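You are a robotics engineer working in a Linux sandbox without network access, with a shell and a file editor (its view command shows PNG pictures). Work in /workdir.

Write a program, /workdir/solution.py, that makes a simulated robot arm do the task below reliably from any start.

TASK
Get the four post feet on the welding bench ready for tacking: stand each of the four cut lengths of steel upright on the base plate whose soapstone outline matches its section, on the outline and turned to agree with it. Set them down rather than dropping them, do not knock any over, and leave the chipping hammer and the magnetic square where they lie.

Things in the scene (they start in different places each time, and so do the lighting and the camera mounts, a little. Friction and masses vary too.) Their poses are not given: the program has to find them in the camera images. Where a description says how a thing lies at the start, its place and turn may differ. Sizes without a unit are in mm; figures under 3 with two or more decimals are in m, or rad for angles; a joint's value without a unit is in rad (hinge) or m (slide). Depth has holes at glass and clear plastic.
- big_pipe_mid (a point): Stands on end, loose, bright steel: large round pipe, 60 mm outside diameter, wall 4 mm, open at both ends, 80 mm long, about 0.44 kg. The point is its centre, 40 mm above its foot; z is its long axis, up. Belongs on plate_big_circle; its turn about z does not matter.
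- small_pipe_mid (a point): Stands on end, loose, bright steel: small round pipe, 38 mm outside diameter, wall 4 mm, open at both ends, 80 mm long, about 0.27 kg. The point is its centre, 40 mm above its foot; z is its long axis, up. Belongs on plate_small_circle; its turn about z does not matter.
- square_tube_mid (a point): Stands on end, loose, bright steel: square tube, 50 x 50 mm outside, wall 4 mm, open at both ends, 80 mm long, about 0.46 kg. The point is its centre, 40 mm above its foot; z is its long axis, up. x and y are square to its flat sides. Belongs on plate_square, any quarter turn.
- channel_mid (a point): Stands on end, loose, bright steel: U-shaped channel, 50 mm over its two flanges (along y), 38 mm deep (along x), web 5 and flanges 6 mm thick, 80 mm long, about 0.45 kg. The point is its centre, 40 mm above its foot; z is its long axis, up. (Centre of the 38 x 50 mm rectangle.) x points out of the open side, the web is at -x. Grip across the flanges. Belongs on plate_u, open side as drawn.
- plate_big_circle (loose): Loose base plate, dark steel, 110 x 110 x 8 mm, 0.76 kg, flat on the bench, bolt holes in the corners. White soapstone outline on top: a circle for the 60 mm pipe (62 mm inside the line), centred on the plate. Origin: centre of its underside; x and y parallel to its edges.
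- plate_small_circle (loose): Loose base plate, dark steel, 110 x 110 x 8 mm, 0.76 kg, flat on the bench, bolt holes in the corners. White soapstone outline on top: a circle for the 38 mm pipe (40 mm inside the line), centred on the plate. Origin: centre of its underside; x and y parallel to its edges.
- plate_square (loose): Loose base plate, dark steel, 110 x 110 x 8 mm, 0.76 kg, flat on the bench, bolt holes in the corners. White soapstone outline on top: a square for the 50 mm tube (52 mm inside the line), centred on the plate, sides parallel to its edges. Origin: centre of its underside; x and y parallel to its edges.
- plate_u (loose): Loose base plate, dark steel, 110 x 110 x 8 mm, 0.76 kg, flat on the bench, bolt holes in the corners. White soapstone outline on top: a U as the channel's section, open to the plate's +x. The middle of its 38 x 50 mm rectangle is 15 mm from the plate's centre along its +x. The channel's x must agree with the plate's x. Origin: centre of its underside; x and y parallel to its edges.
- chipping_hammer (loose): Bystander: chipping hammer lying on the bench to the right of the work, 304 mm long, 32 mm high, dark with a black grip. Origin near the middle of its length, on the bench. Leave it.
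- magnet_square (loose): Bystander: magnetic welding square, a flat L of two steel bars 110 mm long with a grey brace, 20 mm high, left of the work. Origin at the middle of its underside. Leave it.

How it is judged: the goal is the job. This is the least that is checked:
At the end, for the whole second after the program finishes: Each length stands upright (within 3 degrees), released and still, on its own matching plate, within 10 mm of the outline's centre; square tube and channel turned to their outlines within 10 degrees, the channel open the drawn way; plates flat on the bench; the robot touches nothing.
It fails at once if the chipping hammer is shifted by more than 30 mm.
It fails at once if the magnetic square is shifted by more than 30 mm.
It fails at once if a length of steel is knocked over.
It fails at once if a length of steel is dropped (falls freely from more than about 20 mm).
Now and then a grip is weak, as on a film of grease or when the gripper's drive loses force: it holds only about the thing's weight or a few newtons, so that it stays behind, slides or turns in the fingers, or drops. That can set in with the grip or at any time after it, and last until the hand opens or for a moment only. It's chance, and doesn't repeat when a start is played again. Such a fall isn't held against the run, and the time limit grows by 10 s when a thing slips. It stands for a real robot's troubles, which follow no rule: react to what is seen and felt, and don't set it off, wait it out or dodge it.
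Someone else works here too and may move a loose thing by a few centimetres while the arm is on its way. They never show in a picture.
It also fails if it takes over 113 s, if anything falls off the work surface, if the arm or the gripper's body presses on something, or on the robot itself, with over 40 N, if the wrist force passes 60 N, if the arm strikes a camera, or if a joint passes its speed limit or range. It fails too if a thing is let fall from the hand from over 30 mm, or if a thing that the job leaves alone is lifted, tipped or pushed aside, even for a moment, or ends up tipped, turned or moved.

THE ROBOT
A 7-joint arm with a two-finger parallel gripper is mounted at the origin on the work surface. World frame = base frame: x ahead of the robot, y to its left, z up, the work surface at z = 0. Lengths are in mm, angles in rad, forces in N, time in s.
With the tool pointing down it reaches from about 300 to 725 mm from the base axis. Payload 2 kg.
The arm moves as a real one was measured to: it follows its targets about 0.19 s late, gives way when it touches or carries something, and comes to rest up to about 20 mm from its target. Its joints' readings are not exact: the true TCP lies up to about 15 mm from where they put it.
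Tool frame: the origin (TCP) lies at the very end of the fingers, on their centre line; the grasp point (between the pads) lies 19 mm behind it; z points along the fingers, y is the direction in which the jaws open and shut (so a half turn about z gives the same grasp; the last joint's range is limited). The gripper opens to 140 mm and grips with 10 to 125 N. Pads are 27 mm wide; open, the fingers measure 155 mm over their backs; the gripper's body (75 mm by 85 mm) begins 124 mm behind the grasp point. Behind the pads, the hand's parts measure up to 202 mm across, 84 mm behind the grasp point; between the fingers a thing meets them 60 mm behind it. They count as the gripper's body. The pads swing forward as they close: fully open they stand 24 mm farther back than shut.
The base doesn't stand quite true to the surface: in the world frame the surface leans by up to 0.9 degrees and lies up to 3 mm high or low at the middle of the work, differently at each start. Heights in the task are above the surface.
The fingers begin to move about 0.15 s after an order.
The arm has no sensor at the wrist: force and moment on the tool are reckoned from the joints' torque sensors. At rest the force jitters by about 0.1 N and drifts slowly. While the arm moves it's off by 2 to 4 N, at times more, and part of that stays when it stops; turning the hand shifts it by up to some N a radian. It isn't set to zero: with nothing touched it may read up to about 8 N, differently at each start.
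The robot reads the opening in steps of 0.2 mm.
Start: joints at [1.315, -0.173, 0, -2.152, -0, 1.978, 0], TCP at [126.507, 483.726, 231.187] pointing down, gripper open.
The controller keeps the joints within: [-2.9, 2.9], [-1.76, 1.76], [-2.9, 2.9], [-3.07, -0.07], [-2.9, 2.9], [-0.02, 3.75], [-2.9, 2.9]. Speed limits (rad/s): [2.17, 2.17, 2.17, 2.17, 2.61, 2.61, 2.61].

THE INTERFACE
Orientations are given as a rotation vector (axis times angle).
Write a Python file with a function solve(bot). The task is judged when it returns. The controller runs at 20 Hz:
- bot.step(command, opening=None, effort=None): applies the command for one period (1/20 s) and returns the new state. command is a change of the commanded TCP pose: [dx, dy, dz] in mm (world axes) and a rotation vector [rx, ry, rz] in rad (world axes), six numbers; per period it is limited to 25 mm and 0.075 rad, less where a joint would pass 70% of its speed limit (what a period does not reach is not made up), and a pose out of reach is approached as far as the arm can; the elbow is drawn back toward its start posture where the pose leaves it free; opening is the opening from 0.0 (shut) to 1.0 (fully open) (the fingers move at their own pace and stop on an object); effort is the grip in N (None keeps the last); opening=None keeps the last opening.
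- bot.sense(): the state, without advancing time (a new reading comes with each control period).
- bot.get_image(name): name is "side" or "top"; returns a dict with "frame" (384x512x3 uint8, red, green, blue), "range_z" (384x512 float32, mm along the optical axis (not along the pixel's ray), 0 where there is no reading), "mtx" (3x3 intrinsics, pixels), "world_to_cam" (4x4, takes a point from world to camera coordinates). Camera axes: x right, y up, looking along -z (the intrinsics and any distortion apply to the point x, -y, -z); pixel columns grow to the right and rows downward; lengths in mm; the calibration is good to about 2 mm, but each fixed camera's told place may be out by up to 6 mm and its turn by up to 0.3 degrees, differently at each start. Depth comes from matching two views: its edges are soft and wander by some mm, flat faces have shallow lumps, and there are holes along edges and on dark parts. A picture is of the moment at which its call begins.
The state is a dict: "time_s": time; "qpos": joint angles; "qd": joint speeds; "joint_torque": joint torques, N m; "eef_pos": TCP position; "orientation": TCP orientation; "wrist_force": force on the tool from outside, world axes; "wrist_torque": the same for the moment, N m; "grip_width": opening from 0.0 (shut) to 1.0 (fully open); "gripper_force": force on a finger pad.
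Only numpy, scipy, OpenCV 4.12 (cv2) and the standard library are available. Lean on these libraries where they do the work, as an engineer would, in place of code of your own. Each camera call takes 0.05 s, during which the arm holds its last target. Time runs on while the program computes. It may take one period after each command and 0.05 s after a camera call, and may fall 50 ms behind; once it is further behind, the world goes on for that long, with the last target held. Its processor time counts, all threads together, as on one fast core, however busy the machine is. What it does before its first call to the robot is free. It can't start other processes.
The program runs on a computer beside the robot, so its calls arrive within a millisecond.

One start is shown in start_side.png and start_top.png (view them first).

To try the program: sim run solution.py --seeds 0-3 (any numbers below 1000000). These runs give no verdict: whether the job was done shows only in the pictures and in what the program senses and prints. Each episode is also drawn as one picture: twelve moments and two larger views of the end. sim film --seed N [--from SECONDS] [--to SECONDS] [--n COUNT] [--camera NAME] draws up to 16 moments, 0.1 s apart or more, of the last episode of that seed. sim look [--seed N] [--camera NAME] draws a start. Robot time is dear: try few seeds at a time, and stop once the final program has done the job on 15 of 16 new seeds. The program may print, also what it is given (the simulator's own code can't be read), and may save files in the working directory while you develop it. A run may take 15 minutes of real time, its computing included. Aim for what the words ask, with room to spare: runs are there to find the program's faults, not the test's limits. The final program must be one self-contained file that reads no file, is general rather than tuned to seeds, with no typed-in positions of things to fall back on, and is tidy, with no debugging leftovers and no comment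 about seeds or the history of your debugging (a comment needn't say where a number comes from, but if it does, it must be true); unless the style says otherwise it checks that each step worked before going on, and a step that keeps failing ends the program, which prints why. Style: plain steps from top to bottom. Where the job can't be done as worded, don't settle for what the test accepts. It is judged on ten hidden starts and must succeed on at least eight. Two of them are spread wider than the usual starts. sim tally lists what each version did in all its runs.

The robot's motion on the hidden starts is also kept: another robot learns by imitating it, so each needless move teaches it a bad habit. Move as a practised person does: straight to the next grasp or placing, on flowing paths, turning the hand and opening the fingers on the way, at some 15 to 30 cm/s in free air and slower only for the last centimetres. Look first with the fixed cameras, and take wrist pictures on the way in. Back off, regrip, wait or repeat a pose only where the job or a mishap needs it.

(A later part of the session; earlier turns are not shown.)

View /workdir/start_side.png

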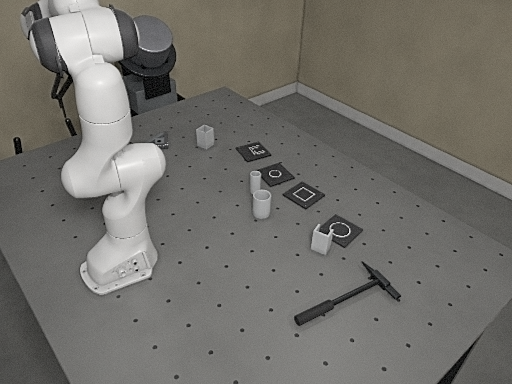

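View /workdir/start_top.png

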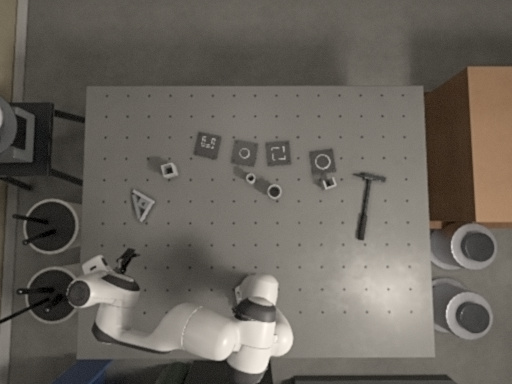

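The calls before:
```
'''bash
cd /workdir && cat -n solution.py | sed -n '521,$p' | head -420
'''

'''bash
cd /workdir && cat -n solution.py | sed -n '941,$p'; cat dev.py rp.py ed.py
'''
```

```text
   521	        rate = rays @ faces[:, :3].T
   522	        hit = -(faces[:, :3] @ camera.eye + faces[:, 3]) / rate
   523	        enter, leave = np.where(rate < 0, hit, 0).max(1), np.where(rate > 0, hit, np.inf).min(1)
   524	        nearest = np.minimum(nearest, np.where(enter < leave, enter, np.inf))
   525	    farther = view.depth[rows, cols] - nearest
   526	    farther = farther[abs(farther) < 25]
   527	    return np.median(farther) if len(farther) >= 50 else None
   528	
   529	
   530	def sight_hand(view, position, rotation, parts):
   531	    """Measure where the hand is against where it is thought to be.
   532	
   533	    Returns rows of (point on the hand, direction, error along it, its standard deviation). The dark
   534	    silhouettes of the upper and lower hand give errors across the line of sight, and the depth of
   535	    the body the error along it."""
   536	    camera = view.camera
   537	    outlines = [camera.project(part) for part in parts]
   538	    corner = np.floor(np.vstack(outlines).min(0)).astype(int) - 4
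   539	    size = np.ceil(np.vstack(outlines).max(0)).astype(int) + 5 - corner
   540	    fine = np.zeros(size[::-1] * 4, np.uint8)
   541	    for outline in outlines:
   542	        cv2.fillConvexPoly(fine, cv2.convexHull(np.int32((outline - corner + 0.375) * 64)), 255, shift=4)
   543	    edges = -slopes(cv2.resize(fine, size, interpolation=cv2.INTER_AREA) / np.float32(255))
   544	    wrist, body, upper, waist, lower = position - np.outer([215, 195, 165, 110, 55], rotation[:, 2])
   545	    first, split = np.int32(camera.project(np.array([wrist, waist]))[:, 1]) - corner[1]
   546	    whole = match_silhouette(view, edges[first:], corner + [0, first], 9)
   547	    if whole is None:
   548	        return []
   549	    whole = np.int32(whole.round())
   550	    right, up, ray = camera.axes(waist)
   551	    rows = []
   552	    for point, start, stop, sigmas in ((upper, first, split, [1.2]), (lower, split, None, [1.2, T["low"]])):
   553	        shift = match_silhouette(view, edges[start:stop], corner + whole + [0, start], 3)
   554	        if shift is not None:
   555	            error = camera.point(camera.project(point) + whole + shift, camera.depth(point)) - point
   556	            rows += [(point, axis, error @ axis, sigma) for axis, sigma in zip((right, up), sigmas)]
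   557	    across = camera.point(camera.project(body) + whole, camera.depth(body)) - body
   558	    farther = depth_error(view, [part + across for part in parts[:2]])
   559	    if farther is not None:
   560	        error = camera.point(camera.project(body + across), camera.depth(body) + farther) - body
   561	        rows.append((body, ray, error @ ray - T["bb"], T["body"]))
   562	    return rows
   563	
   564	
   565	# ---------------------------------------------------------------- the arm
   566	
   567	# Modified Denavit-Hartenberg rows: a, d, and the twist in quarter turns.
   568	LINKS = [(0, 333, 0), (0, 0, -1), (0, 316, 1), (82.5, 0, 1), (-82.5, 384, -1), (0, 0, 1), (88, 0, 1)]
   569	HAND_LENGTH = 244.0
   570	# The arm as springs and joint friction, fitted to its recorded motion. SI units.
   571	JOINT_SPRINGS = np.diag([40.0, 30, 50, 25, 35, 25, 10])
   572	FLANGE_SPRINGS = np.diag([400.0, 400, 400, 15, 15, 15])
   573	FRICTION = np.array([1.05, 1.1, 0.9, 0.8, 0.75, 0.75, 0.32])
   574	BIAS_TORQUE = np.array([0, -0.42, 0, 0.2, 0, -0.12, 0])
   575	BIAS_WEIGHT = 0.9
   576	ELBOW_RETURN = 0.75             # 1/s, the controller's pull on joint 3
   577	
   578	
   579	def jacobian(joints, point):
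   580	    """Shift and turn of the hand at a point, for a unit turn of each joint."""
   581	    frame, axes, origins = np.eye(4), [], []
   582	    for (a, d, twist), angle in zip(LINKS, joints):
   583	        c, s, upright = np.cos(angle), np.sin(angle), 1 - abs(twist)
   584	        frame = frame @ [[c, -s, 0, a], [s * upright, c * upright, -twist, -twist * d],
   585	                         [s * twist, c * twist, upright, upright * d], [0, 0, 0, 1]]
   586	        axes.append(frame[:3, 2])
   587	        origins.append(frame[:3, 3])
   588	    return np.c_[np.cross(axes, point - np.array(origins)), axes].T
   589	
   590	
   591	def tool_rotation(yaw):
   592	    """The tool pointing down, its x axis at yaw."""
   593	    return turn(yaw) @ np.diag([1, -1, -1])
   594	
   595	
   596	def difference(a, b):
   597	    """Shift and rotation vector from the pose b to the pose a, each (position, Rotation)."""
   598	    return np.r_[a[0] - b[0], (a[1] * b[1].inv()).as_rotvec()]
   599	
   600	
   601	def displaced(pose, change):
   602	    return pose[0] + change[:3], Rotation.from_rotvec(change[3:]) * pose[1]
   603	
   604	
   605	class Arm:
   606	    """Moves the hand through poses (x, y, z, yaw) in the bench frame.
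   607	
   608	    A lead pose runs along straight pieces and the arm follows its running mean, which rounds the
   609	    corners and eases starts and stops. The command leans against joint friction and load, and
   610	    feedback takes out the rest. A Kalman filter learns the errors of the joint readings and of the
   611	    camera's place from sightings of the hand."""
   612	
   613	    WINDOW = np.hanning(9)[1:-1] / np.hanning(9).sum()
   614	    LAG = 5     # periods
   615	
   616	    def __init__(self, bot, to_bench):
   617	        self.bot = bot
   618	        self.level, self.origin = Rotation.from_matrix(to_bench[:3, :3]), to_bench[:3, 3]
   619	        # Errors of the seven joints and the camera's place, then the held length's foot in the tool frame.
   620	        self.unknowns = np.zeros(13)
   621	        self.covariance = np.diag(np.r_[T["q"], [6] * 6] ** 2)
   622	        self.sightings = 0
   623	        self.read(bot.sense())
   624	        self.told = self.reported
   625	        self.correction, self.trim, self.lean = np.zeros(6), np.zeros(6), np.zeros(7)
   626	        self.load = 0.0                 # weight in the hand
   627	        self.gap_order = self.gap_goal = self.gap
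   628	        self.lead = np.r_[self.position, bearing(self.rotation[:, 0])]
   629	        self.leads = deque([self.lead] * len(self.WINDOW), len(self.WINDOW))
   630	        self.course = deque([self.lead] * (self.LAG + 1), self.LAG + 1)
   631	
   632	    def read(self, state):
   633	        """Take in the robot's state and work out the hand's true pose."""
   634	        self.state = state
   635	        self.reported = state["eef_pos"], Rotation.from_rotvec(state["orientation"])
   636	        self.jacobian = jacobian(state["qpos"], state["eef_pos"])
   637	        self.misreading = self.jacobian @ self.unknowns[:7] + np.r_[self.unknowns[7:10], 0, 0, 0]
   638	        position, rotation = displaced(self.reported, self.misreading)
   639	        self.position, self.rotation = self.level.apply(position) + self.origin, (self.level * rotation).as_matrix()
   640	        self.gap, self.lift = state["grip_width"] * FULL_GAP, state["wrist_force"][2]
   641	
   642	    @property
   643	    def pose(self):
   644	        return np.r_[self.position, self.lead[3] + wrap(bearing(self.rotation[:, 0]) - self.lead[3])]
   645	
   646	    def parts(self):
   647	        return [part @ self.rotation.T + self.position for part in hand_parts(self.gap)]
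   648	
   649	    @property
   650	    def foot(self):
   651	        """The held length's foot in the tool frame."""
   652	        return self.unknowns[10:]
   653	
   654	    def calibrate(self, rows, held=False):
   655	        """Take in rows of (point, direction, error, deviation) on the hand or on the held length."""
   656	        self.covariance += np.diag([0] * 7 + [T["pn"]] * 3 + [T["hn"]] * 3)
   657	        before = self.unknowns
   658	        for point, direction, error, sigma in rows:
   659	            lever = np.cross(point - self.position, direction)
   660	            effect = np.r_[np.r_[direction, lever] @ self.jacobian, direction, held * direction @ self.rotation]
   661	            surprise = error - effect @ (self.unknowns - before)
   662	            variance = effect @ self.covariance @ effect + sigma ** 2
   663	            variance *= max(1, surprise ** 2 / (4 * variance))      # outliers count for less
   664	            gain = self.covariance @ effect / variance
   665	            self.unknowns = self.unknowns + gain * surprise
   666	            self.covariance -= np.outer(gain, gain) * variance
   667	        self.sightings += len(rows) >= 3
   668	        self.read(self.state)
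   669	
   670	    def take(self, foot):
   671	        """Note that the fingers have closed on a length that stood at foot, centring it between them."""
   672	        self.unknowns = np.r_[self.unknowns[:10], (foot - self.position) @ self.rotation * [1, 0, 1]]
   673	        self.covariance = block_diag(self.covariance[:10, :10], np.diag([100, T["cy"], 100]))
   674	        self.calibrate([(foot, self.rotation[:, 0], 0, 1.5), (foot, self.rotation[:, 2], 0, 0.7)], held=True)
   675	
   676	    def to_report(self, pose):
   677	        """What the robot reports when the hand is at a pose."""
   678	        back = self.level.inv()
   679	        true = back.apply(pose[:3] - self.origin), back * Rotation.from_matrix(tool_rotation(pose[3]))
   680	        return displaced(true, -self.correction)
   681	
   682	    def advance(self):
   683	        """Move the running mean on by one period."""
   684	        self.leads.append(self.lead)
   685	        self.course.append(self.WINDOW @ np.array(self.leads))
   686	
   687	    def give(self, velocity):
   688	        """How far the command must lead the hand for it to move at this velocity."""
   689	        metres = np.array([1e-3] * 3 + [1] * 3)
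   690	        tip = self.jacobian * metres[:, None]
   691	        inverse = np.linalg.pinv(tip)
   692	        elbow = (np.eye(7) - inverse @ tip)[2] * -ELBOW_RETURN * self.state["qpos"][2]
   693	        self.lean += 0.5 * (np.tanh((inverse @ (velocity * metres) + elbow) / 0.03) - self.lean)
   694	        flange = jacobian(self.state["qpos"], self.reported[0] - HAND_LENGTH * self.rotation[:, 2]) * metres[:, None]
   695	        torque = 0.95 * FRICTION * self.lean + BIAS_TORQUE + (BIAS_WEIGHT + self.load) * tip[2]
   696	        return self.jacobian @ np.linalg.solve(JOINT_SPRINGS + flange.T @ FLANGE_SPRINGS @ flange, torque)
   697	
   698	    def step(self):
   699	        self.read(self.bot.sense())
   700	        self.advance()
   701	        self.correction += 0.3 * (self.misreading - self.correction)
   702	        error = difference(self.to_report(self.course[0]), self.reported)
   703	        rate = (self.course[-1] - self.course[-2]) / PERIOD
   704	        haste = np.array([np.hypot(*rate[:2]) / 120] * 2 + [rate[2] / 60, 0, 0, rate[3] / 0.3])
   705	        error /= 1 + haste ** 2
   706	        limit = np.array([20, 20, 20, 0.04, 0.04, 0.1])
   707	        self.trim = np.clip(self.trim + 0.035 * error, -limit, limit)
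   708	        ahead = self.give(np.r_[rate[:3], 0, 0, rate[3]] + 3 * error) + self.trim + 0.5 * error
   709	        change = difference(displaced(self.to_report(self.course[-1]), ahead), self.told)
   710	        change /= max(1, np.linalg.norm(change[:3]) / 24, np.linalg.norm(change[3:]) / 0.072,
   711	                      abs(np.linalg.pinv(self.jacobian) @ change).max() / 0.066)
   712	        self.told = displaced(self.told, change)
   713	        self.gap_order += np.clip(self.gap_goal - self.gap_order, -6, 8)
   714	        self.read(self.bot.step(change, opening=self.gap_order / FULL_GAP, effort=GRIP_FORCE))
   715	
   716	    def picture(self, name):
   717	        """Take a picture, which uses up a period; the hand's pose stays that of the picture's moment."""
   718	        self.read(self.bot.sense())
   719	        self.advance()
   720	        return self.bot.get_image(name)
   721	
   722	    def path(self, poses, speed):
   723	        """Run the lead through the poses, yielding each time it has moved on by a period."""
   724	        poses = np.vstack([self.lead, poses])
   725	        legs = np.diff(poses, axis=0)
   726	        times = np.maximum(np.linalg.norm(legs[:, :3], axis=1) / speed, abs(legs[:, 3]) / TURN_RATE)
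   727	        times = np.r_[0, np.cumsum(times)]
   728	        for time in np.linspace(0, times[-1], max(1, round(times[-1] / PERIOD)) + 1)[1:]:
   729	            self.lead = np.array([np.interp(time, times, values) for values in poses.T])
   730	            yield
   731	
   732	    def move(self, poses, speed):
   733	        for _ in self.path(poses, speed):
   734	            self.step()
   735	
   736	    def halt(self, pose=None):
   737	        """Stop at once, at the pose given or else where the hand is about to be."""
   738	        self.lead = self.course[2] if pose is None else pose
   739	        self.leads.extend([self.lead] * len(self.WINDOW))
   740	        self.course.extend([self.lead] * (self.LAG + 1))
   741	
   742	
   743	# ---------------------------------------------------------------- keeping track of the bench
   744	
   745	class Scene:
   746	    """Where everything is, kept up to date from pictures taken while the arm moves."""
   747	
   748	    def __init__(self, bot):
   749	        images = {name: bot.get_image(name) for name in ("top", "side")}
   750	        self.cameras = {name: Camera(image) for name, image in images.items()}
   751	        self.arm = Arm(bot, self.cameras["side"].to_bench)
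   752	        top, side = (View(self.cameras[name], images[name], self.arm.parts()) for name in images)
   753	        above, beside, weights = find_plates(top, side)
   754	        rotation, shift = align(above, beside, weights)
   755	        top.camera.move(rotation, shift)
   756	        plates = above @ rotation.T + shift + [0, 0, bearing(rotation[:, 0])]
   757	        self.jobs = [Job(*things) for things in zip(SECTIONS, find_steel(top, side), plates)]
   758	        self.held = None        # the job whose length is in the hand
   759	        self.held_yaw = 0.0     # its yaw from the tool's
   760	        self.slide = 0.0        # how far it was last seen to have slid down
   761	        self.slipped = self.lost = False
   762	        self.moved = False      # whether something has been seen to jump since this was cleared
   763	        self.periods = 0
   764	        self.turns = itertools.cycle(self.jobs)
   765	        self.note_bystanders(top)
   766	        for job in self.jobs:
   767	            self.track_steel(side, job)
   768	            self.track_plate(side, job)
   769	
   770	    def base(self, place):
   771	        """Height of what a length stands on at the place."""
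   772	        return PLATE_TOP * any(abs((place - job.plate)[:2] @ turn(job.plate[2])[:2, :2]).max() < PLATE_HALF
   773	                               for job in self.jobs)
   774	
   775	    def standing(self, job):
   776	        """Pose and foot height of a length."""
   777	        if job is not self.held:
   778	            return job.steel, self.base(job.steel)
   779	        foot = self.arm.position + self.arm.rotation @ self.arm.foot
   780	        return np.r_[foot[:2], self.arm.pose[3] + self.held_yaw], foot[2]
   781	
   782	    def body(self, job):
   783	        """Corners of a length's convex hull."""
   784	        hull = job.section.hull
   785	        return stand(np.vstack([at_height(hull, 0), at_height(hull, LENGTH)]), *self.standing(job))
   786	
   787	    def usable(self, view, job):
   788	        """The pixels that show neither the robot nor another length."""
   789	        others = view.camera.cover([self.body(other) for other in self.jobs if other is not job])
   790	        higher = view.height > self.standing(job)[1] + LENGTH + 25
   791	        return ~(view.robot | grow(others, 1) | grow(higher, 2))
   792	
   793	    def note_bystanders(self, top):
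   794	        """Keep the points of the low things that are neither length nor plate."""
   795	        points = top.camera.eye + top.camera.rays * top.depth[..., None]
   796	        plates = [stand(EDGE_POINTS, job.plate, PLATE_TOP) for job in self.jobs]
   797	        known = grow(top.camera.cover([self.body(job) for job in self.jobs] + plates), 3)
   798	        raised = (blur(top.height, 1) > 13) & top.valid & ~known & ~grow(top.height > 60, 3) & in_reach(points)
   799	        raised = cv2.morphologyEx(np.uint8(raised), cv2.MORPH_OPEN, np.ones((2, 2))) > 0
   800	        self.bystanders = np.unique((points[raised][:, :2] / 10).round(), axis=0) * 10
   801	
   802	    def track_steel(self, view, job):
   803	        """Update a standing length from a picture."""
   804	        section, usable, beside = job.section, self.usable(view, job), view.camera is self.cameras["side"]
   805	        match = match_heights(view, stand(section.surface, *self.standing(job)), 75, usable)
   806	        if match.share < 0.35 or match.quality < (0.55 if beside else 0.25):
   807	            return
   808	        jump = np.hypot(*match.shift[:2])
   809	        pose = job.steel + match.shift * (jump > 7)
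   810	        if jump > 7 or beside or not job.seen:
   811	            yaw_span = 0.16 if jump < 7 and job.seen else 0.4
   812	            pose, contrast, share = fit_rim(view, section, pose, self.base(pose), ~grow(~usable, 1), 6, yaw_span)
   813	            if contrast > 0.15 and share > (0.8 if apart(pose, job.steel) < 10 else 0.4):
   814	                self.moved |= apart(pose, job.steel) > 8
   815	                job.steel = pose if apart(pose, job.steel) > 8 or not job.seen else (job.steel + pose) / 2
   816	                job.seen = True
   817	            elif beside and jump > 15 and match.share > 0.5 and match.quality > 0.7:
   818	                job.steel, self.moved = job.steel + match.shift, True
   819	
   820	    def track_plate(self, view, job):
   821	        """Update a plate from a picture."""
   822	        pose, score, share = refine_plate(view, job.plate)
   823	        if share > 0.25 and score < 0.5 * share:
   824	            far = refine_plate(view, search_plate(view, job.plate, 64, 4, spread(0.24, 0.12))[0])
   825	            if (far[1] > max(1.3 * score, 0.42 * far[2], 0.2) and apart(far[0], job.plate) > 4
   826	                    and all(apart(far[0], other.plate) > 95 for other in self.jobs if other is not job)):
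   827	                job.plate, self.moved = far[0], True
   828	                return
   829	        if share > 0.6 and score > 0.35 * share and view.camera is self.cameras["side"]:
   830	            job.plate = job.plate + 0.5 * score * (pose - job.plate)
   831	
   832	    def check_grip(self, view):
   833	        """Measure the held length, and note whether it has slid down the fingers or is gone."""
   834	        camera, job, parts = view.camera, self.held, self.arm.parts()
   835	        section, (pose, base) = job.section, self.standing(job)
   836	        near = min(parts[2:7], parts[7:], key=lambda finger: camera.depth(finger[0].mean(0)))
   837	        others = [self.body(other) for other in self.jobs if other is not job]
   838	        covered = camera.cover([self.body(job)])
   839	        usable = ~(grow(camera.cover(near + others), 1) | view.robot & ~covered)
   840	        top = np.r_[pose[:2], base + LENGTH]
   841	        right, up, ray = camera.axes(top)
   842	
   843	        slides, asides = np.arange(-6, np.clip(base + 5, 10, 36), 1.5), spread(6, 1)
   844	        shifts = grid(slides, asides) @ np.array([[0, 0, -1], right])
   845	        rims = rim_scores(view, section, pose, base, shifts, np.float32(usable))[0].reshape(len(slides), -1)
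   846	        rim = rims[:, abs(asides) < 4].max(1)
   847	        slide = slides[rim.argmax()] * (rim.max() > 0.12 and rim[slides < 7].max() < 0.5 * rim.max())
   848	        there, lower = (match_heights(view, stand(section.surface, pose, base - s), 3, usable) for s in (0, slide))
   849	        self.slipped = slide > 9 and (self.slide > 9 or lower.gain > 1.02 * there.gain)
   850	        self.lost = there.share > 0.15 and max(there.quality, lower.quality) < 0.45
   851	        self.slide = slide
   852	        self.debug = there.quality, there.share, lower.gain / there.gain, rim.max()
   853	        if slide or self.lost:
   854	            return
   855	
   856	        rows = []
   857	        contrast, (col, row) = peak(np.float32(rims[slides < 7]))
   858	        if contrast > 0.15:
   859	            doubt = max(1, 0.35 / contrast)
   860	            rows += [(top, right, asides[0] + col, T["lat"] * doubt), (top, up, -(slides[0] + 1.5 * row) * up[2], T["up"] * doubt)]
   861	        model, corner = draw_heights(camera, stand(section.surface, pose, base))
   862	        inside = crop(np.uint8(~grow(~covered, 2) & usable & view.valid), corner, model.shape[::-1]) > 0
   863	        if inside.sum() > 25:
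   864	            higher = np.median((crop(view.height, corner, model.shape[::-1]) - model)[inside])
   865	            rows.append((top - [0, 0, 30], ray, higher / ray[2] - T["bias"], T["rng"] * max(1, np.sqrt(100 / inside.sum()))))
   866	        self.arm.calibrate(rows, held=True)
   867	
   868	    def look(self, name, job):
   869	        """Take one picture and update the hand, the lengths, this job's plate and one other."""
   870	        arm = self.arm
   871	        image = arm.picture(name)
   872	        view = View(self.cameras[name], image, arm.parts())
   873	        if name == "side":
   874	            arm.calibrate(sight_hand(view, arm.position, arm.rotation, arm.parts()))
   875	            if self.held:
   876	                self.check_grip(view)
   877	        for other in self.jobs:
   878	            if other is not self.held:
   879	                self.track_steel(view, other)
   880	        for other in {job, next(self.turns)}:
   881	            self.track_plate(view, other)
   882	
   883	    def tick(self, job, cameras=("side",)):
   884	        """Spend one period: every fourth on a picture, the others on moving."""
   885	        self.periods += 1
   886	        if self.periods % 4:
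   887	            self.arm.step()
   888	        else:
   889	            self.look(cameras[self.periods // 4 % len(cameras)], job)
   890	
   891	
   892	# ---------------------------------------------------------------- planning
   893	
   894	def obstacles(scene, job, moved=()):
   895	    """Places and radii of what the fingers and the length must not meet, the moved jobs being done."""
   896	    others = [(*(other.outline if other in moved else other.steel)[:2], other.section.radius)
   897	              for other in scene.jobs if other is not job]
   898	    return np.vstack([others, at_height(scene.bystanders, 5)])
   899	
   900	
   901	def finger_room(place, yaws, gap, things):
   902	    """Least distance from the fingers to the things, at each yaw of the hand."""
   903	    to = (things[:, :2] - place[:2]) @ [1, 1j] * np.exp(-1j * np.asarray(yaws))[:, None]
   904	    beyond = np.hypot(np.maximum(abs(to.real) - 14, 0), np.maximum(abs(to.imag) - gap / 2 - 12, 0))
   905	    return (beyond - things[:, 2]).min(1)
   906	
   907	
   908	def open_gap(section, place, yaw, things):
   909	    """An opening that shares the free room between the length and its neighbours."""
   910	    room = finger_room(place, [yaw], section.width, things)[0]
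   911	    return section.width + 2 * np.clip(room / 2, 6, 16)
   912	
   913	
   914	def choose_yaws(scene, job, yaw_now, things):
   915	    """Hand yaws for the grasp and the placing, and their cost as a length of path."""
   916	    section, eye = job.section, scene.cameras["side"].eye
   917	    step = min(section.period, np.pi) or np.pi / 18
   918	
   919	    def costs(place, yaws):
   920	        cramped = np.maximum(34 - finger_room(place, yaws, section.width, things), 0)
   921	        hidden = np.sin(yaws - bearing(place[:2] - eye[:2])) ** 2
   922	        return 1.5 * cramped ** 2 + 70 * hidden + 1e5 * (abs(yaws - bearing(place)) > 2.5)
   923	
   924	    grasps = wrap(job.steel[2], step) + spread(2 * np.pi, step)
   925	    if section.period:
   926	        turns = wrap(job.plate[2] - job.steel[2], section.period) + spread(2 * np.pi, section.period)
   927	    else:
   928	        turns = spread(np.pi / 2, step)
   929	    grasps, turns = grid(grasps, turns).T
   930	    cost = costs(job.steel, grasps) + costs(job.outline, grasps + turns)
   931	    cost += 60 * abs(grasps - yaw_now) + 100 * abs(turns)
   932	    best = cost.argmin()
   933	    return grasps[best], grasps[best] + turns[best], cost[best]
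   934	
   935	
   936	def carry_route(section, start, goal, things):
   937	    """The flattest arc between the things, or else a straight line over them: points, height, cost."""
   938	    start, goal = start[:2], goal[:2]
   939	    chord = goal - start
   940	    normal = chord[::-1] * [-1, 1] / (apart(start, goal) + 1e-6)
```

```text
   941	    t = np.linspace(0, 1, 21)[:, None]
   942	    knees = np.array([start + along * chord + out * normal for along, out in grid([0.5, 0.2, 0.8], spread(210, 15))])
   943	    arcs = (1 - t) ** 2 * start + 2 * t * (1 - t) * knees[:, None] + t ** 2 * goal
   944	    room = (apart(arcs[:, :, None], things) - things[:, 2]) - max(section.radius, section.width / 2 + 12)
   945	    from_end = np.minimum(apart(arcs, start), apart(arcs, goal))[..., None]
   946	    needed = np.minimum(28, np.minimum(room[0, 0], room[0, -1]) - 1 + 0.3 * from_end)
   947	    radii = np.hypot(arcs[..., 0], arcs[..., 1])
   948	    reachable = (radii.min(1) > min(350, radii[0, 0], radii[0, -1]) - 1) & \
   949	                (radii.max(1) < max(700, radii[0, 0], radii[0, -1]) + 1)
   950	    lengths = apart(arcs[:, 1:], arcs[:, :-1]).sum(1) + 1e4 * ~((room >= needed).all((1, 2)) & reachable)
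   951	    over = apart(start, goal) + 2 * (CARRY_HIGH - CARRY_LOW)
   952	    if lengths.min() < over:
   953	        return arcs[lengths.argmin()], CARRY_LOW, lengths.min()
   954	    return start + t * chord, CARRY_HIGH, over + 150
   955	
   956	
   957	def plan_order(scene, jobs):
   958	    """The order of the jobs with the least travel and the most room for the fingers."""
   959	    known = {}
   960	
   961	    def cost(order):
   962	        total, place = 0, scene.arm.lead
   963	        for i, job in enumerate(order):
   964	            key = job, frozenset(order[:i])
   965	            if key not in known:
   966	                things = obstacles(scene, job, order[:i])
   967	                things = things[np.minimum(apart(things, job.steel), apart(things, job.outline))
   968	                                < apart(job.steel, job.outline) / 2 + 120]
   969	                things = np.vstack([things, [0, 0, 100]])
   970	                blocked = (apart(things, job.outline) - things[:, 2]).min() < job.section.radius + 5
   971	                known[key] = (choose_yaws(scene, job, bearing(job.steel), things)[2] + 1e4 * blocked
   972	                              + carry_route(job.section, job.steel, job.outline, things)[2])
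   973	            total += apart(place, job.steel) + known[key]
   974	            place = job.outline
   975	        return total
   976	
   977	    return list(min(itertools.permutations(jobs), key=cost))
   978	
   979	
   980	# ---------------------------------------------------------------- the steps
   981	
   982	def grasp_pose(scene, job, yaw):
   983	    """Hand pose on the length's centre of mass, square to its sides, near the given yaw."""
   984	    section = job.section
   985	    if section.period:
   986	        yaw += wrap(job.steel[2] - yaw, min(section.period, np.pi))
   987	    centre = job.steel + turn(job.steel[2]) @ [section.balance_x, 0, 0]
   988	    return np.r_[centre[:2], scene.base(job.steel) + GRIP_HEIGHT, yaw]
   989	
   990	
   991	def place_pose(scene, job, yaw):
   992	    """Hand pose that stands the held length on its outline, near the given yaw."""
   993	    if job.section.period:
   994	        yaw += wrap(job.plate[2] - scene.held_yaw - yaw, job.section.period)
   995	    return np.r_[np.r_[job.outline[:2], PLATE_TOP] - tool_rotation(yaw) @ scene.arm.foot, yaw]
   996	
   997	
   998	def raised(pose, z):
   999	    return np.array([pose[0], pose[1], z, pose[3]])
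  1000	
  1001	
  1002	def sink(arm, pose, floor, least=0.0):
  1003	    """Put the lead over the pose and one period lower, slowing as it nears the floor."""
  1004	    speed = np.clip(7 * (arm.lead[2] - floor), least, NEAR_SPEED)
  1005	    arm.lead = raised(pose, arm.lead[2] - speed * PERIOD)
  1006	
  1007	
  1008	def rise(scene, job):
  1009	    """Take the open hand straight up, clear of the lengths."""
  1010	    for _ in scene.arm.path([raised(scene.arm.lead, max(HOVER, scene.arm.lead[2]))], RISE_SPEED):
  1011	        scene.tick(job)
  1012	
  1013	
  1014	def approach(scene, job):
  1015	    """Take the hand above the length, turning and opening it on the way. Returns the yaws to use."""
  1016	    arm = scene.arm
  1017	    for _ in range(TRIES):
  1018	        scene.moved = False
  1019	        things = obstacles(scene, job)
  1020	        yaw, place_yaw, _ = choose_yaws(scene, job, arm.lead[3], things)
  1021	        arm.gap_goal = open_gap(job.section, job.steel, yaw, things)
  1022	        for _ in arm.path([raised(grasp_pose(scene, job, yaw), HOVER)], TRAVEL_SPEED):
  1023	            scene.tick(job, ("side", "top"))
  1024	            if scene.moved:
  1025	                break
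  1026	        else:
  1027	            return yaw, place_yaw
  1028	    raise Mishap("things keep moving")
  1029	
  1030	
  1031	def straddle(scene, job, yaw):
  1032	    """Lower the open fingers on either side of the length."""
  1033	    arm = scene.arm
  1034	    lifts = deque([arm.lift], 12)
  1035	    for _ in range(70):
  1036	        goal = grasp_pose(scene, job, yaw)
  1037	        clearance = arm.lead[2] - goal[2] + GRIP_HEIGHT - LENGTH + 20
  1038	        in_line = apart(arm.position, goal) < 6 + 2 * max(clearance, 0) and (arm.sightings >= 3 or clearance > 35)
  1039	        if in_line or arm.position[2] < LENGTH - 10:
  1040	            sink(arm, goal, goal[2])
  1041	        else:
  1042	            arm.lead = raised(goal, arm.lead[2])
  1043	        scene.tick(job)
  1044	        if arm.lift > np.median(lifts) + 10:
  1045	            arm.halt(arm.pose)
  1046	            raise Mishap("the fingers came down on something")
  1047	        if scene.moved:
  1048	            scene.moved = False
  1049	            things, new_goal = obstacles(scene, job), grasp_pose(scene, job, yaw)
  1050	            arm.gap_goal = open_gap(job.section, job.steel, new_goal[3], things)
  1051	            too_low = clearance < 22 and apart(new_goal, goal) > 8
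  1052	            if too_low or finger_room(new_goal, new_goal[3:], arm.gap_goal, things)[0] < 0:
  1053	                arm.halt()
  1054	                raise Mishap("something was moved under the hand")
  1055	        lifts.append(arm.lift)
  1056	        if apart(arm.position, goal) < 3 and arm.position[2] < goal[2] + 12:
  1057	            arm.lead = goal
  1058	            return
  1059	    raise Mishap("the hand did not get around it")
  1060	
  1061	
  1062	def grip(scene, job):
  1063	    """Close the fingers and check that they hold the length's width."""
  1064	    arm = scene.arm
  1065	    arm.gap_goal = 0
  1066	    gaps = deque(maxlen=2)
  1067	    for _ in range(30):
  1068	        arm.step()
  1069	        gaps.append(arm.gap)
  1070	        if arm.state["gripper_force"] > 5:
  1071	            arm.gap_order = 0
  1072	        if np.ptp(gaps) < 0.5 and arm.gap_order < arm.gap - 30 or arm.gap < 20:
  1073	            break
  1074	    arm.take(np.r_[job.steel[:2], scene.base(job.steel)])
  1075	    yaw = job.steel[2] - arm.pose[3]
  1076	    scene.held_yaw = yaw - wrap(yaw, np.pi / 2)
  1077	    scene.held, scene.slide, scene.slipped, scene.lost = job, 0.0, False, False
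  1078	    job.seen = False
  1079	    if not -5 < arm.gap - job.section.width < 1.5:
  1080	        scene.lost = True
  1081	        raise Mishap(f"the fingers closed to {arm.gap:.0f} mm")
  1082	
  1083	
  1084	def watch_grip(scene, job):
  1085	    """Stop if the length is seen or felt to slip."""
  1086	    arm = scene.arm
  1087	    scene.lost |= arm.gap < job.section.width - 8
  1088	    if scene.lost or scene.slipped:
  1089	        arm.halt()
  1090	        raise Mishap("it fell from the fingers" if scene.lost else f"it slid {scene.slide:.0f} mm in the fingers")
  1091	
  1092	
  1093	def lift(scene, job):
  1094	    """Start the length upward and see that it comes along."""
  1095	    arm = scene.arm
  1096	    arm.load = job.section.weight
  1097	    start, top = arm.position[2], arm.foot[2] + CARRY_LOW + scene.base(job.steel)
  1098	    for _ in range(30):
  1099	        arm.lead = raised(arm.lead, min(arm.lead[2] + LIFT_SPEED * PERIOD, top))
  1100	        arm.step()
  1101	        if arm.position[2] > start + 11:
  1102	            scene.look("side", job)
  1103	            scene.periods = 0
  1104	            return watch_grip(scene, job)
  1105	    raise Mishap("it does not come off the bench")
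  1106	
  1107	
  1108	def carry(scene, job, yaw):
  1109	    """Take the length above its outline, changing course if something is moved."""
  1110	    arm = scene.arm
  1111	    for _ in range(TRIES):
  1112	        scene.moved = False
  1113	        goal = place_pose(scene, job, yaw)
  1114	        points, height, _ = carry_route(job.section, arm.lead, goal, obstacles(scene, job))
  1115	        route = np.c_[at_height(points, height + arm.foot[2]), np.linspace(arm.lead[3], goal[3], len(points))]
  1116	        for _ in arm.path(route, CARRY_SPEED):
  1117	            scene.tick(job)
  1118	            watch_grip(scene, job)
  1119	            if scene.moved:
  1120	                break
  1121	        else:
  1122	            return
  1123	    raise Mishap("things keep moving")
  1124	
  1125	
  1126	def touched(arm, lifts, weight):
  1127	    """Whether something has taken the weight in the hand; lifts are the force readings so far."""
  1128	    lifts.append(arm.lift)
  1129	    sinking = -(arm.jacobian @ arm.state["qd"])[2]
  1130	    return len(lifts) > 3 and arm.lift > np.median(lifts[-12:-2]) + 0.7 * weight + 0.5 and sinking < 12
  1131	
  1132	
  1133	def set_down(scene, job, yaw):
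  1134	    """Lower the length onto its outline until the plate takes its weight."""
  1135	    arm, lifts = scene.arm, []
  1136	    for _ in range(100):
  1137	        goal = place_pose(scene, job, yaw)
  1138	        above = arm.lead[2] - goal[2]
  1139	        in_line = apart(arm.position, goal) < 2.5 + 4 * max(above - 3, 0) and abs(arm.pose[3] - goal[3]) < 0.04 + 0.04 * max(above, 0)
  1140	        if in_line or above < 0:
  1141	            sink(arm, goal, goal[2] + 10, TOUCH_SPEED)
  1142	        else:
  1143	            arm.lead = raised(goal, arm.lead[2])
  1144	        if above > -2:
  1145	            scene.tick(job)
  1146	        else:
  1147	            arm.step()
  1148	        watch_grip(scene, job)
  1149	        if apart(place_pose(scene, job, yaw), goal) > 8:
  1150	            arm.lead = raised(arm.lead, max(arm.lead[2], CARRY_LOW + arm.foot[2]))
  1151	            carry(scene, job, yaw)
  1152	        if touched(arm, lifts, job.section.weight) and apart(arm.position, goal) < 10:
  1153	            arm.halt(arm.pose)
  1154	            if arm.position[2] > goal[2] + 16:
  1155	                raise Mishap("it came down on something")
  1156	            return
  1157	        if arm.position[2] < goal[2] - 6:
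  1158	            break
  1159	    arm.halt()
  1160	    raise Mishap("the plate did not take its weight")
  1161	
  1162	
  1163	def flat_spot(scene, job, place):
  1164	    """The nearest free place where the length stands wholly on the bench or wholly on a plate."""
  1165	    radius = job.section.radius + 3
  1166	    spots = place[:2] + grid(spread(120, 5), spread(120, 5))
  1167	    things = obstacles(scene, job)
  1168	    bad = (apart(spots[:, None], things) - things[:, 2]).min(1) < radius + 25
  1169	    for other in scene.jobs:
  1170	        outside = abs((spots - other.plate[:2]) @ turn(other.plate[2])[:2, :2]).max(1) - PLATE_HALF
  1171	        bad |= abs(outside) < radius
  1172	    return spots[np.argmin(apart(spots, place) + 1e3 * bad)]
  1173	
  1174	
  1175	def put_back(scene, job):
  1176	    """Stand a slipping length on the nearest flat place."""
  1177	    arm, lifts = scene.arm, []
  1178	    arm.foot[2] += scene.slide
  1179	    pose, foot = scene.standing(job)
  1180	    if foot > PLATE_TOP + 2:
  1181	        spot = flat_spot(scene, job, pose)
  1182	        arm.move([arm.lead + [*(spot - pose[:2]), 0, 0]], NEAR_SPEED)
  1183	        pose = spot
  1184	    floor = scene.base(pose) + GRIP_HEIGHT
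  1185	    for _ in range(60):
  1186	        sink(arm, arm.lead, floor + scene.slide + 10, 1.6 * TOUCH_SPEED)
  1187	        arm.step()
  1188	        if touched(arm, lifts, job.section.weight) or arm.position[2] < floor:
  1189	            break
  1190	    arm.halt(arm.pose)
  1191	
  1192	
  1193	def release(scene, job):
  1194	    """Open the fingers where they are."""
  1195	    arm = scene.arm
  1196	    job.steel, _ = scene.standing(job)
  1197	    scene.held, arm.load = None, 0.0
  1198	    arm.gap_order = arm.gap
  1199	    arm.gap_goal = open_gap(job.section, job.steel, arm.lead[3], obstacles(scene, job))
  1200	    for _ in range(30):
  1201	        arm.step()
  1202	        if arm.gap > job.section.width + 3 and arm.state["gripper_force"] < 1:
  1203	            return
  1204	    raise Failure("the fingers do not open")
  1205	
  1206	
  1207	def find_again(scene, job):
  1208	    """Make sure of a length that has left the hand."""
  1209	    for _ in range(16):
  1210	        scene.tick(job)
  1211	        if job.seen:
  1212	            return
  1213	    raise Failure(f"the {job.section.name} is not to be seen standing")
  1214	
  1215	
  1216	def place(scene, job):
  1217	    """One try at moving a length to its plate; the hand ends up open and clear."""
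  1218	    try:
  1219	        grasp_yaw, place_yaw = approach(scene, job)
  1220	        straddle(scene, job, grasp_yaw)
  1221	        grip(scene, job)
  1222	        lift(scene, job)
  1223	        carry(scene, job, place_yaw)
  1224	        set_down(scene, job, place_yaw)
  1225	        release(scene, job)
  1226	        rise(scene, job)
  1227	    except Mishap as mishap:
  1228	        print(f"{job.section.name}: {mishap}, at {scene.arm.state['time_s']:.1f} s")
  1229	        if scene.held and not scene.lost:
  1230	            put_back(scene, job)
  1231	        if scene.held:
  1232	            release(scene, job)
  1233	        rise(scene, job)
  1234	        find_again(scene, job)
  1235	
  1236	
  1237	def solve(bot):
  1238	    try:
  1239	        scene = Scene(bot)
  1240	        queue = plan_order(scene, scene.jobs)
  1241	        while queue:
  1242	            job = queue[0]
  1243	            job.tries += 1
  1244	            if job.tries > TRIES:
  1245	                raise Failure(f"the {job.section.name} is not on its outline after {TRIES} tries")
  1246	            place(scene, job)
  1247	            queue = [other for other in queue if not other.done]
  1248	            if not queue:
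  1249	                for _ in range(12):
  1250	                    scene.tick(job)
  1251	                queue = [other for other in scene.jobs if not other.done]
  1252	        for job in scene.jobs:
  1253	            distance, angle = job.errors
  1254	            print(f"{job.section.name}: {distance:.1f} mm and {np.degrees(angle):.1f} degrees from its outline")
  1255	    except Failure as failure:
  1256	        print("Stopped:", failure)
import sys,os,pickle,time,types,traceback
import numpy as np
S=types.ModuleType('S');sys.modules['S']=S
exec(compile(open('/workdir/solution.py').read(),'solution.py','exec'),S.__dict__)
np.set_printoptions(suppress=True,precision=1,linewidth=200)
G={}
class Rec:
    def __init__(s,b): s.b=b;s.log=[];s.im=[]
    def sense(s): return s.b.sense()
    def step(s,c,opening=None,effort=None):
        st=s.b.step(c,opening=opening,effort=effort);a=G['sc'].arm
        s.log.append(dict(s=st,c=np.array(c),op=opening,lead=a.lead.copy(),ref=a.course[0].copy(),off=a.misreading[:3].copy(),trim=a.trim.copy(),pos=a.level.apply(st['eef_pos']+a.misreading[:3])+a.origin,ph=G.get('ph')));return st
    def get_image(s,n):
        st=s.b.sense();im=s.b.get_image(n);sc=G.get('sc');x=None
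        if sc: x=dict(err=sc.arm.errors.copy(),seen=[j.seen for j in sc.jobs],jobs=[(j.steel.copy(),j.plate.copy()) for j in sc.jobs],held=sc.jobs.index(sc.held) if sc.held else None,in_hand=sc.in_hand,ph=G.get('ph'),tb={k:c.to_bench for k,c in sc.cameras.items()})
        s.im.append((n,st,im,x));return im
def wrapf(name):
    f=getattr(S,name)
    def g(sc,*a,**k):
        G['ph']=name;t=sc.arm.state['time_s']
        try: return f(sc,*a,**k)
        finally:
            r=sc.arm;x=''
            if name=='grip': x='gap %.1f inh %s'%(r.gap,sc.in_hand[[0,2]])
            if name=='set_down': x='foot %s'%(r.position+r.rotation@sc.in_hand[:3]-[*a[0].outline[:2],0])
            G['line']=G.get('line','')+' %s@%.1f %s'%(name[:4],t,x)
            if name=='rise': print(a[0].section.name,G.pop('line'))
    setattr(S,name,g)
for n in ('approach','straddle','grip','lift','carry','set_down','put_back','release','rise','find_again'): wrapf(n)
init=S.Scene.__init__
def ini(self,b): init(self,b);G['sc']=self
S.Scene.__init__=ini
look=S.Scene.look
def lk(self,n,job,*a,**k):
    old=[(j.steel.copy(),j.plate.copy()) for j in self.jobs];r=look(self,n,job,*a,**k)
    for j,(s,p) in zip(self.jobs,old):
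        for w,u,v in (('steel',s,j.steel),('plate',p,j.plate)):
            if S.apart(u,v)>4: print('  JUMP %.2f %s %s %s %s dyaw %.2f tcp dist %.0f z %.0f %s'%(self.arm.state['time_s'],n,j.section.name,w,(v-u)[:2],(v-u)[2],S.apart(self.arm.position,u),self.arm.position[2],G.get('ph')))
    return r
S.Scene.look=lk
def solve(bot):
    b=Rec(bot);G.clear()
    try: S.solve(b)
    except Exception: traceback.print_exc()
    print('end',bot.sense()['time_s'],G.get('line',''),np.degrees(G['sc'].arm.errors[:7]) if 'sc' in G else '','minforce',min([e['s']['gripper_force'] for e in b.log if e['ph'] in('lift','carry','set_down')]+[99]))
    sc=G.get('sc');tag='%d_%d'%(time.time()%100000,os.getpid())
    if sc:
        G['ph']='check';a=sc.arm
        a.move([S.raised(a.lead,160),[250,470,200,a.lead[3]]],380)
        for _ in range(10): a.step()
        for n in ('top','side'):
            v=S.View(sc.cameras[n],b.get_image(n));o=''
            for j in sc.jobs:
                p=S.refine_plate(v,j.plate)[0];ol=p+S.turn(p[2])@[j.section.outline_x,0,0]
                q,c,_=S.fit_rim(v,j.section,ol,8,~v.robot,12,.24)
                o+=' | %s %.0fdeg c%.2f'%((q-ol)[:2],np.degrees(q[2]-ol[2]),c)
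            print('CHECK',n,o)
    d='/workdir/runs/'+tag;os.makedirs(d);print(tag)
    pickle.dump(b.log,open(d+'/log.pkl','wb'))
    for i in range(0,len(b.im),60):
        pickle.dump([(n,s,dict(im,range_z=(im['range_z']*8).clip(0,65000).astype('u2')),x) for n,s,im,x in b.im[i:i+60]],open(d+'/im%03d.pkl'%i,'wb'))
import pickle,glob,sys,importlib
import numpy as np,cv2
from solution import *
import solution as S
np.set_printoptions(suppress=True,precision=2,linewidth=220)
def frames(tag):
    out=[]
    for f in sorted(glob.glob('runs/*%s/im*.pkl'%tag)):
        for n,s,im,x in pickle.load(open(f,'rb')):
            im['range_z']=im['range_z'].astype('f4')/8;out.append((n,s,im,x))
    return out
class B:
    def __init__(s,F): s.F=F;s.k=0;s.cur=None
    def sense(s): return (s.cur or s.F[0])[1]
    def get_image(s,n):
        if s.cur: return s.cur[2]
        return [f for f in s.F if f[0]==n][0][2]
def scene(tag):
    F=frames(tag);b=B(F);sc=Scene(b);return F,b,sc
def restore(sc,b,f):
    n,s,im,x=f;b.cur=f;sc.arm.errors=x['err'].copy();sc.arm.read(s);sc.arm.lead=np.r_[sc.arm.position,bearing(sc.arm.rotation[:,0])]
    for j,(a,p) in zip(sc.jobs,x['jobs']): j.steel,j.plate=a.copy(),p.copy()
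    sc.held=None if x['held'] is None else sc.jobs[x['held']];sc.in_hand=x['in_hand']
    return View(sc.cameras[n],im,sc.arm.parts())
def tile(sc,f,v,Z=5,W=60,H=72):
    c=(v.camera.project(sc.arm.position+[0,0,25])-[W/2,H/2]).astype(int)
    im=cv2.resize((crop(f[2]['frame'],c,(W,H))[...,::-1]*1.35).clip(0,255).astype('u1'),None,fx=Z,fy=Z,interpolation=cv2.INTER_CUBIC)
    def dots(P,col):
        for x in v.camera.project(P): cv2.circle(im,tuple(((x-c+.5)*Z).astype(int).tolist()),1,col,-1)
    for j in sc.jobs:
        dots(stand(j.section.rim,*sc.standing(j)),(0,0,255));dots(stand(S.EDGE_POINTS,j.plate,8),(255,100,0))
    for p in sc.arm.parts()[2::5]: dots(p,(0,255,0))
    cv2.putText(im,'%.2f %s'%(f[1]['time_s'],f[3]['ph']),(3,14),0,.5,(0,255,255));return im
def sheet(T,n=6,fn='a.png'):
    while len(T)%n: T.append(T[0]*0)
    cv2.imwrite(fn,np.vstack([np.hstack(T[i:i+n]) for i in range(0,len(T),n)]))
if __name__=='__main__':
    F,b,sc=scene(sys.argv[1]);a,z=map(float,sys.argv[2:4]);k=int(sys.argv[4]) if len(sys.argv)>4 else 1
    sheet([tile(sc,f,restore(sc,b,f)) for f in [f for f in F if f[3] and f[0]=='side' and a<=f[1]['time_s']<=z][::k]])
class Ed:
    def __init__(s,f='solution.py'): s.f=f;s.s=open(f).read()
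    def rep(s,a,b):
        assert s.s.count(a)==1,(s.s.count(a),a)
        s.s=s.s.replace(a,b)
    def between(s,a,b,new):
        i=s.s.index(a);j=s.s.index(b,i) if b else len(s.s);s.s=s.s[:i]+new+s.s[j:]
    def save(s): open(s.f,'w').write(s.s)
```

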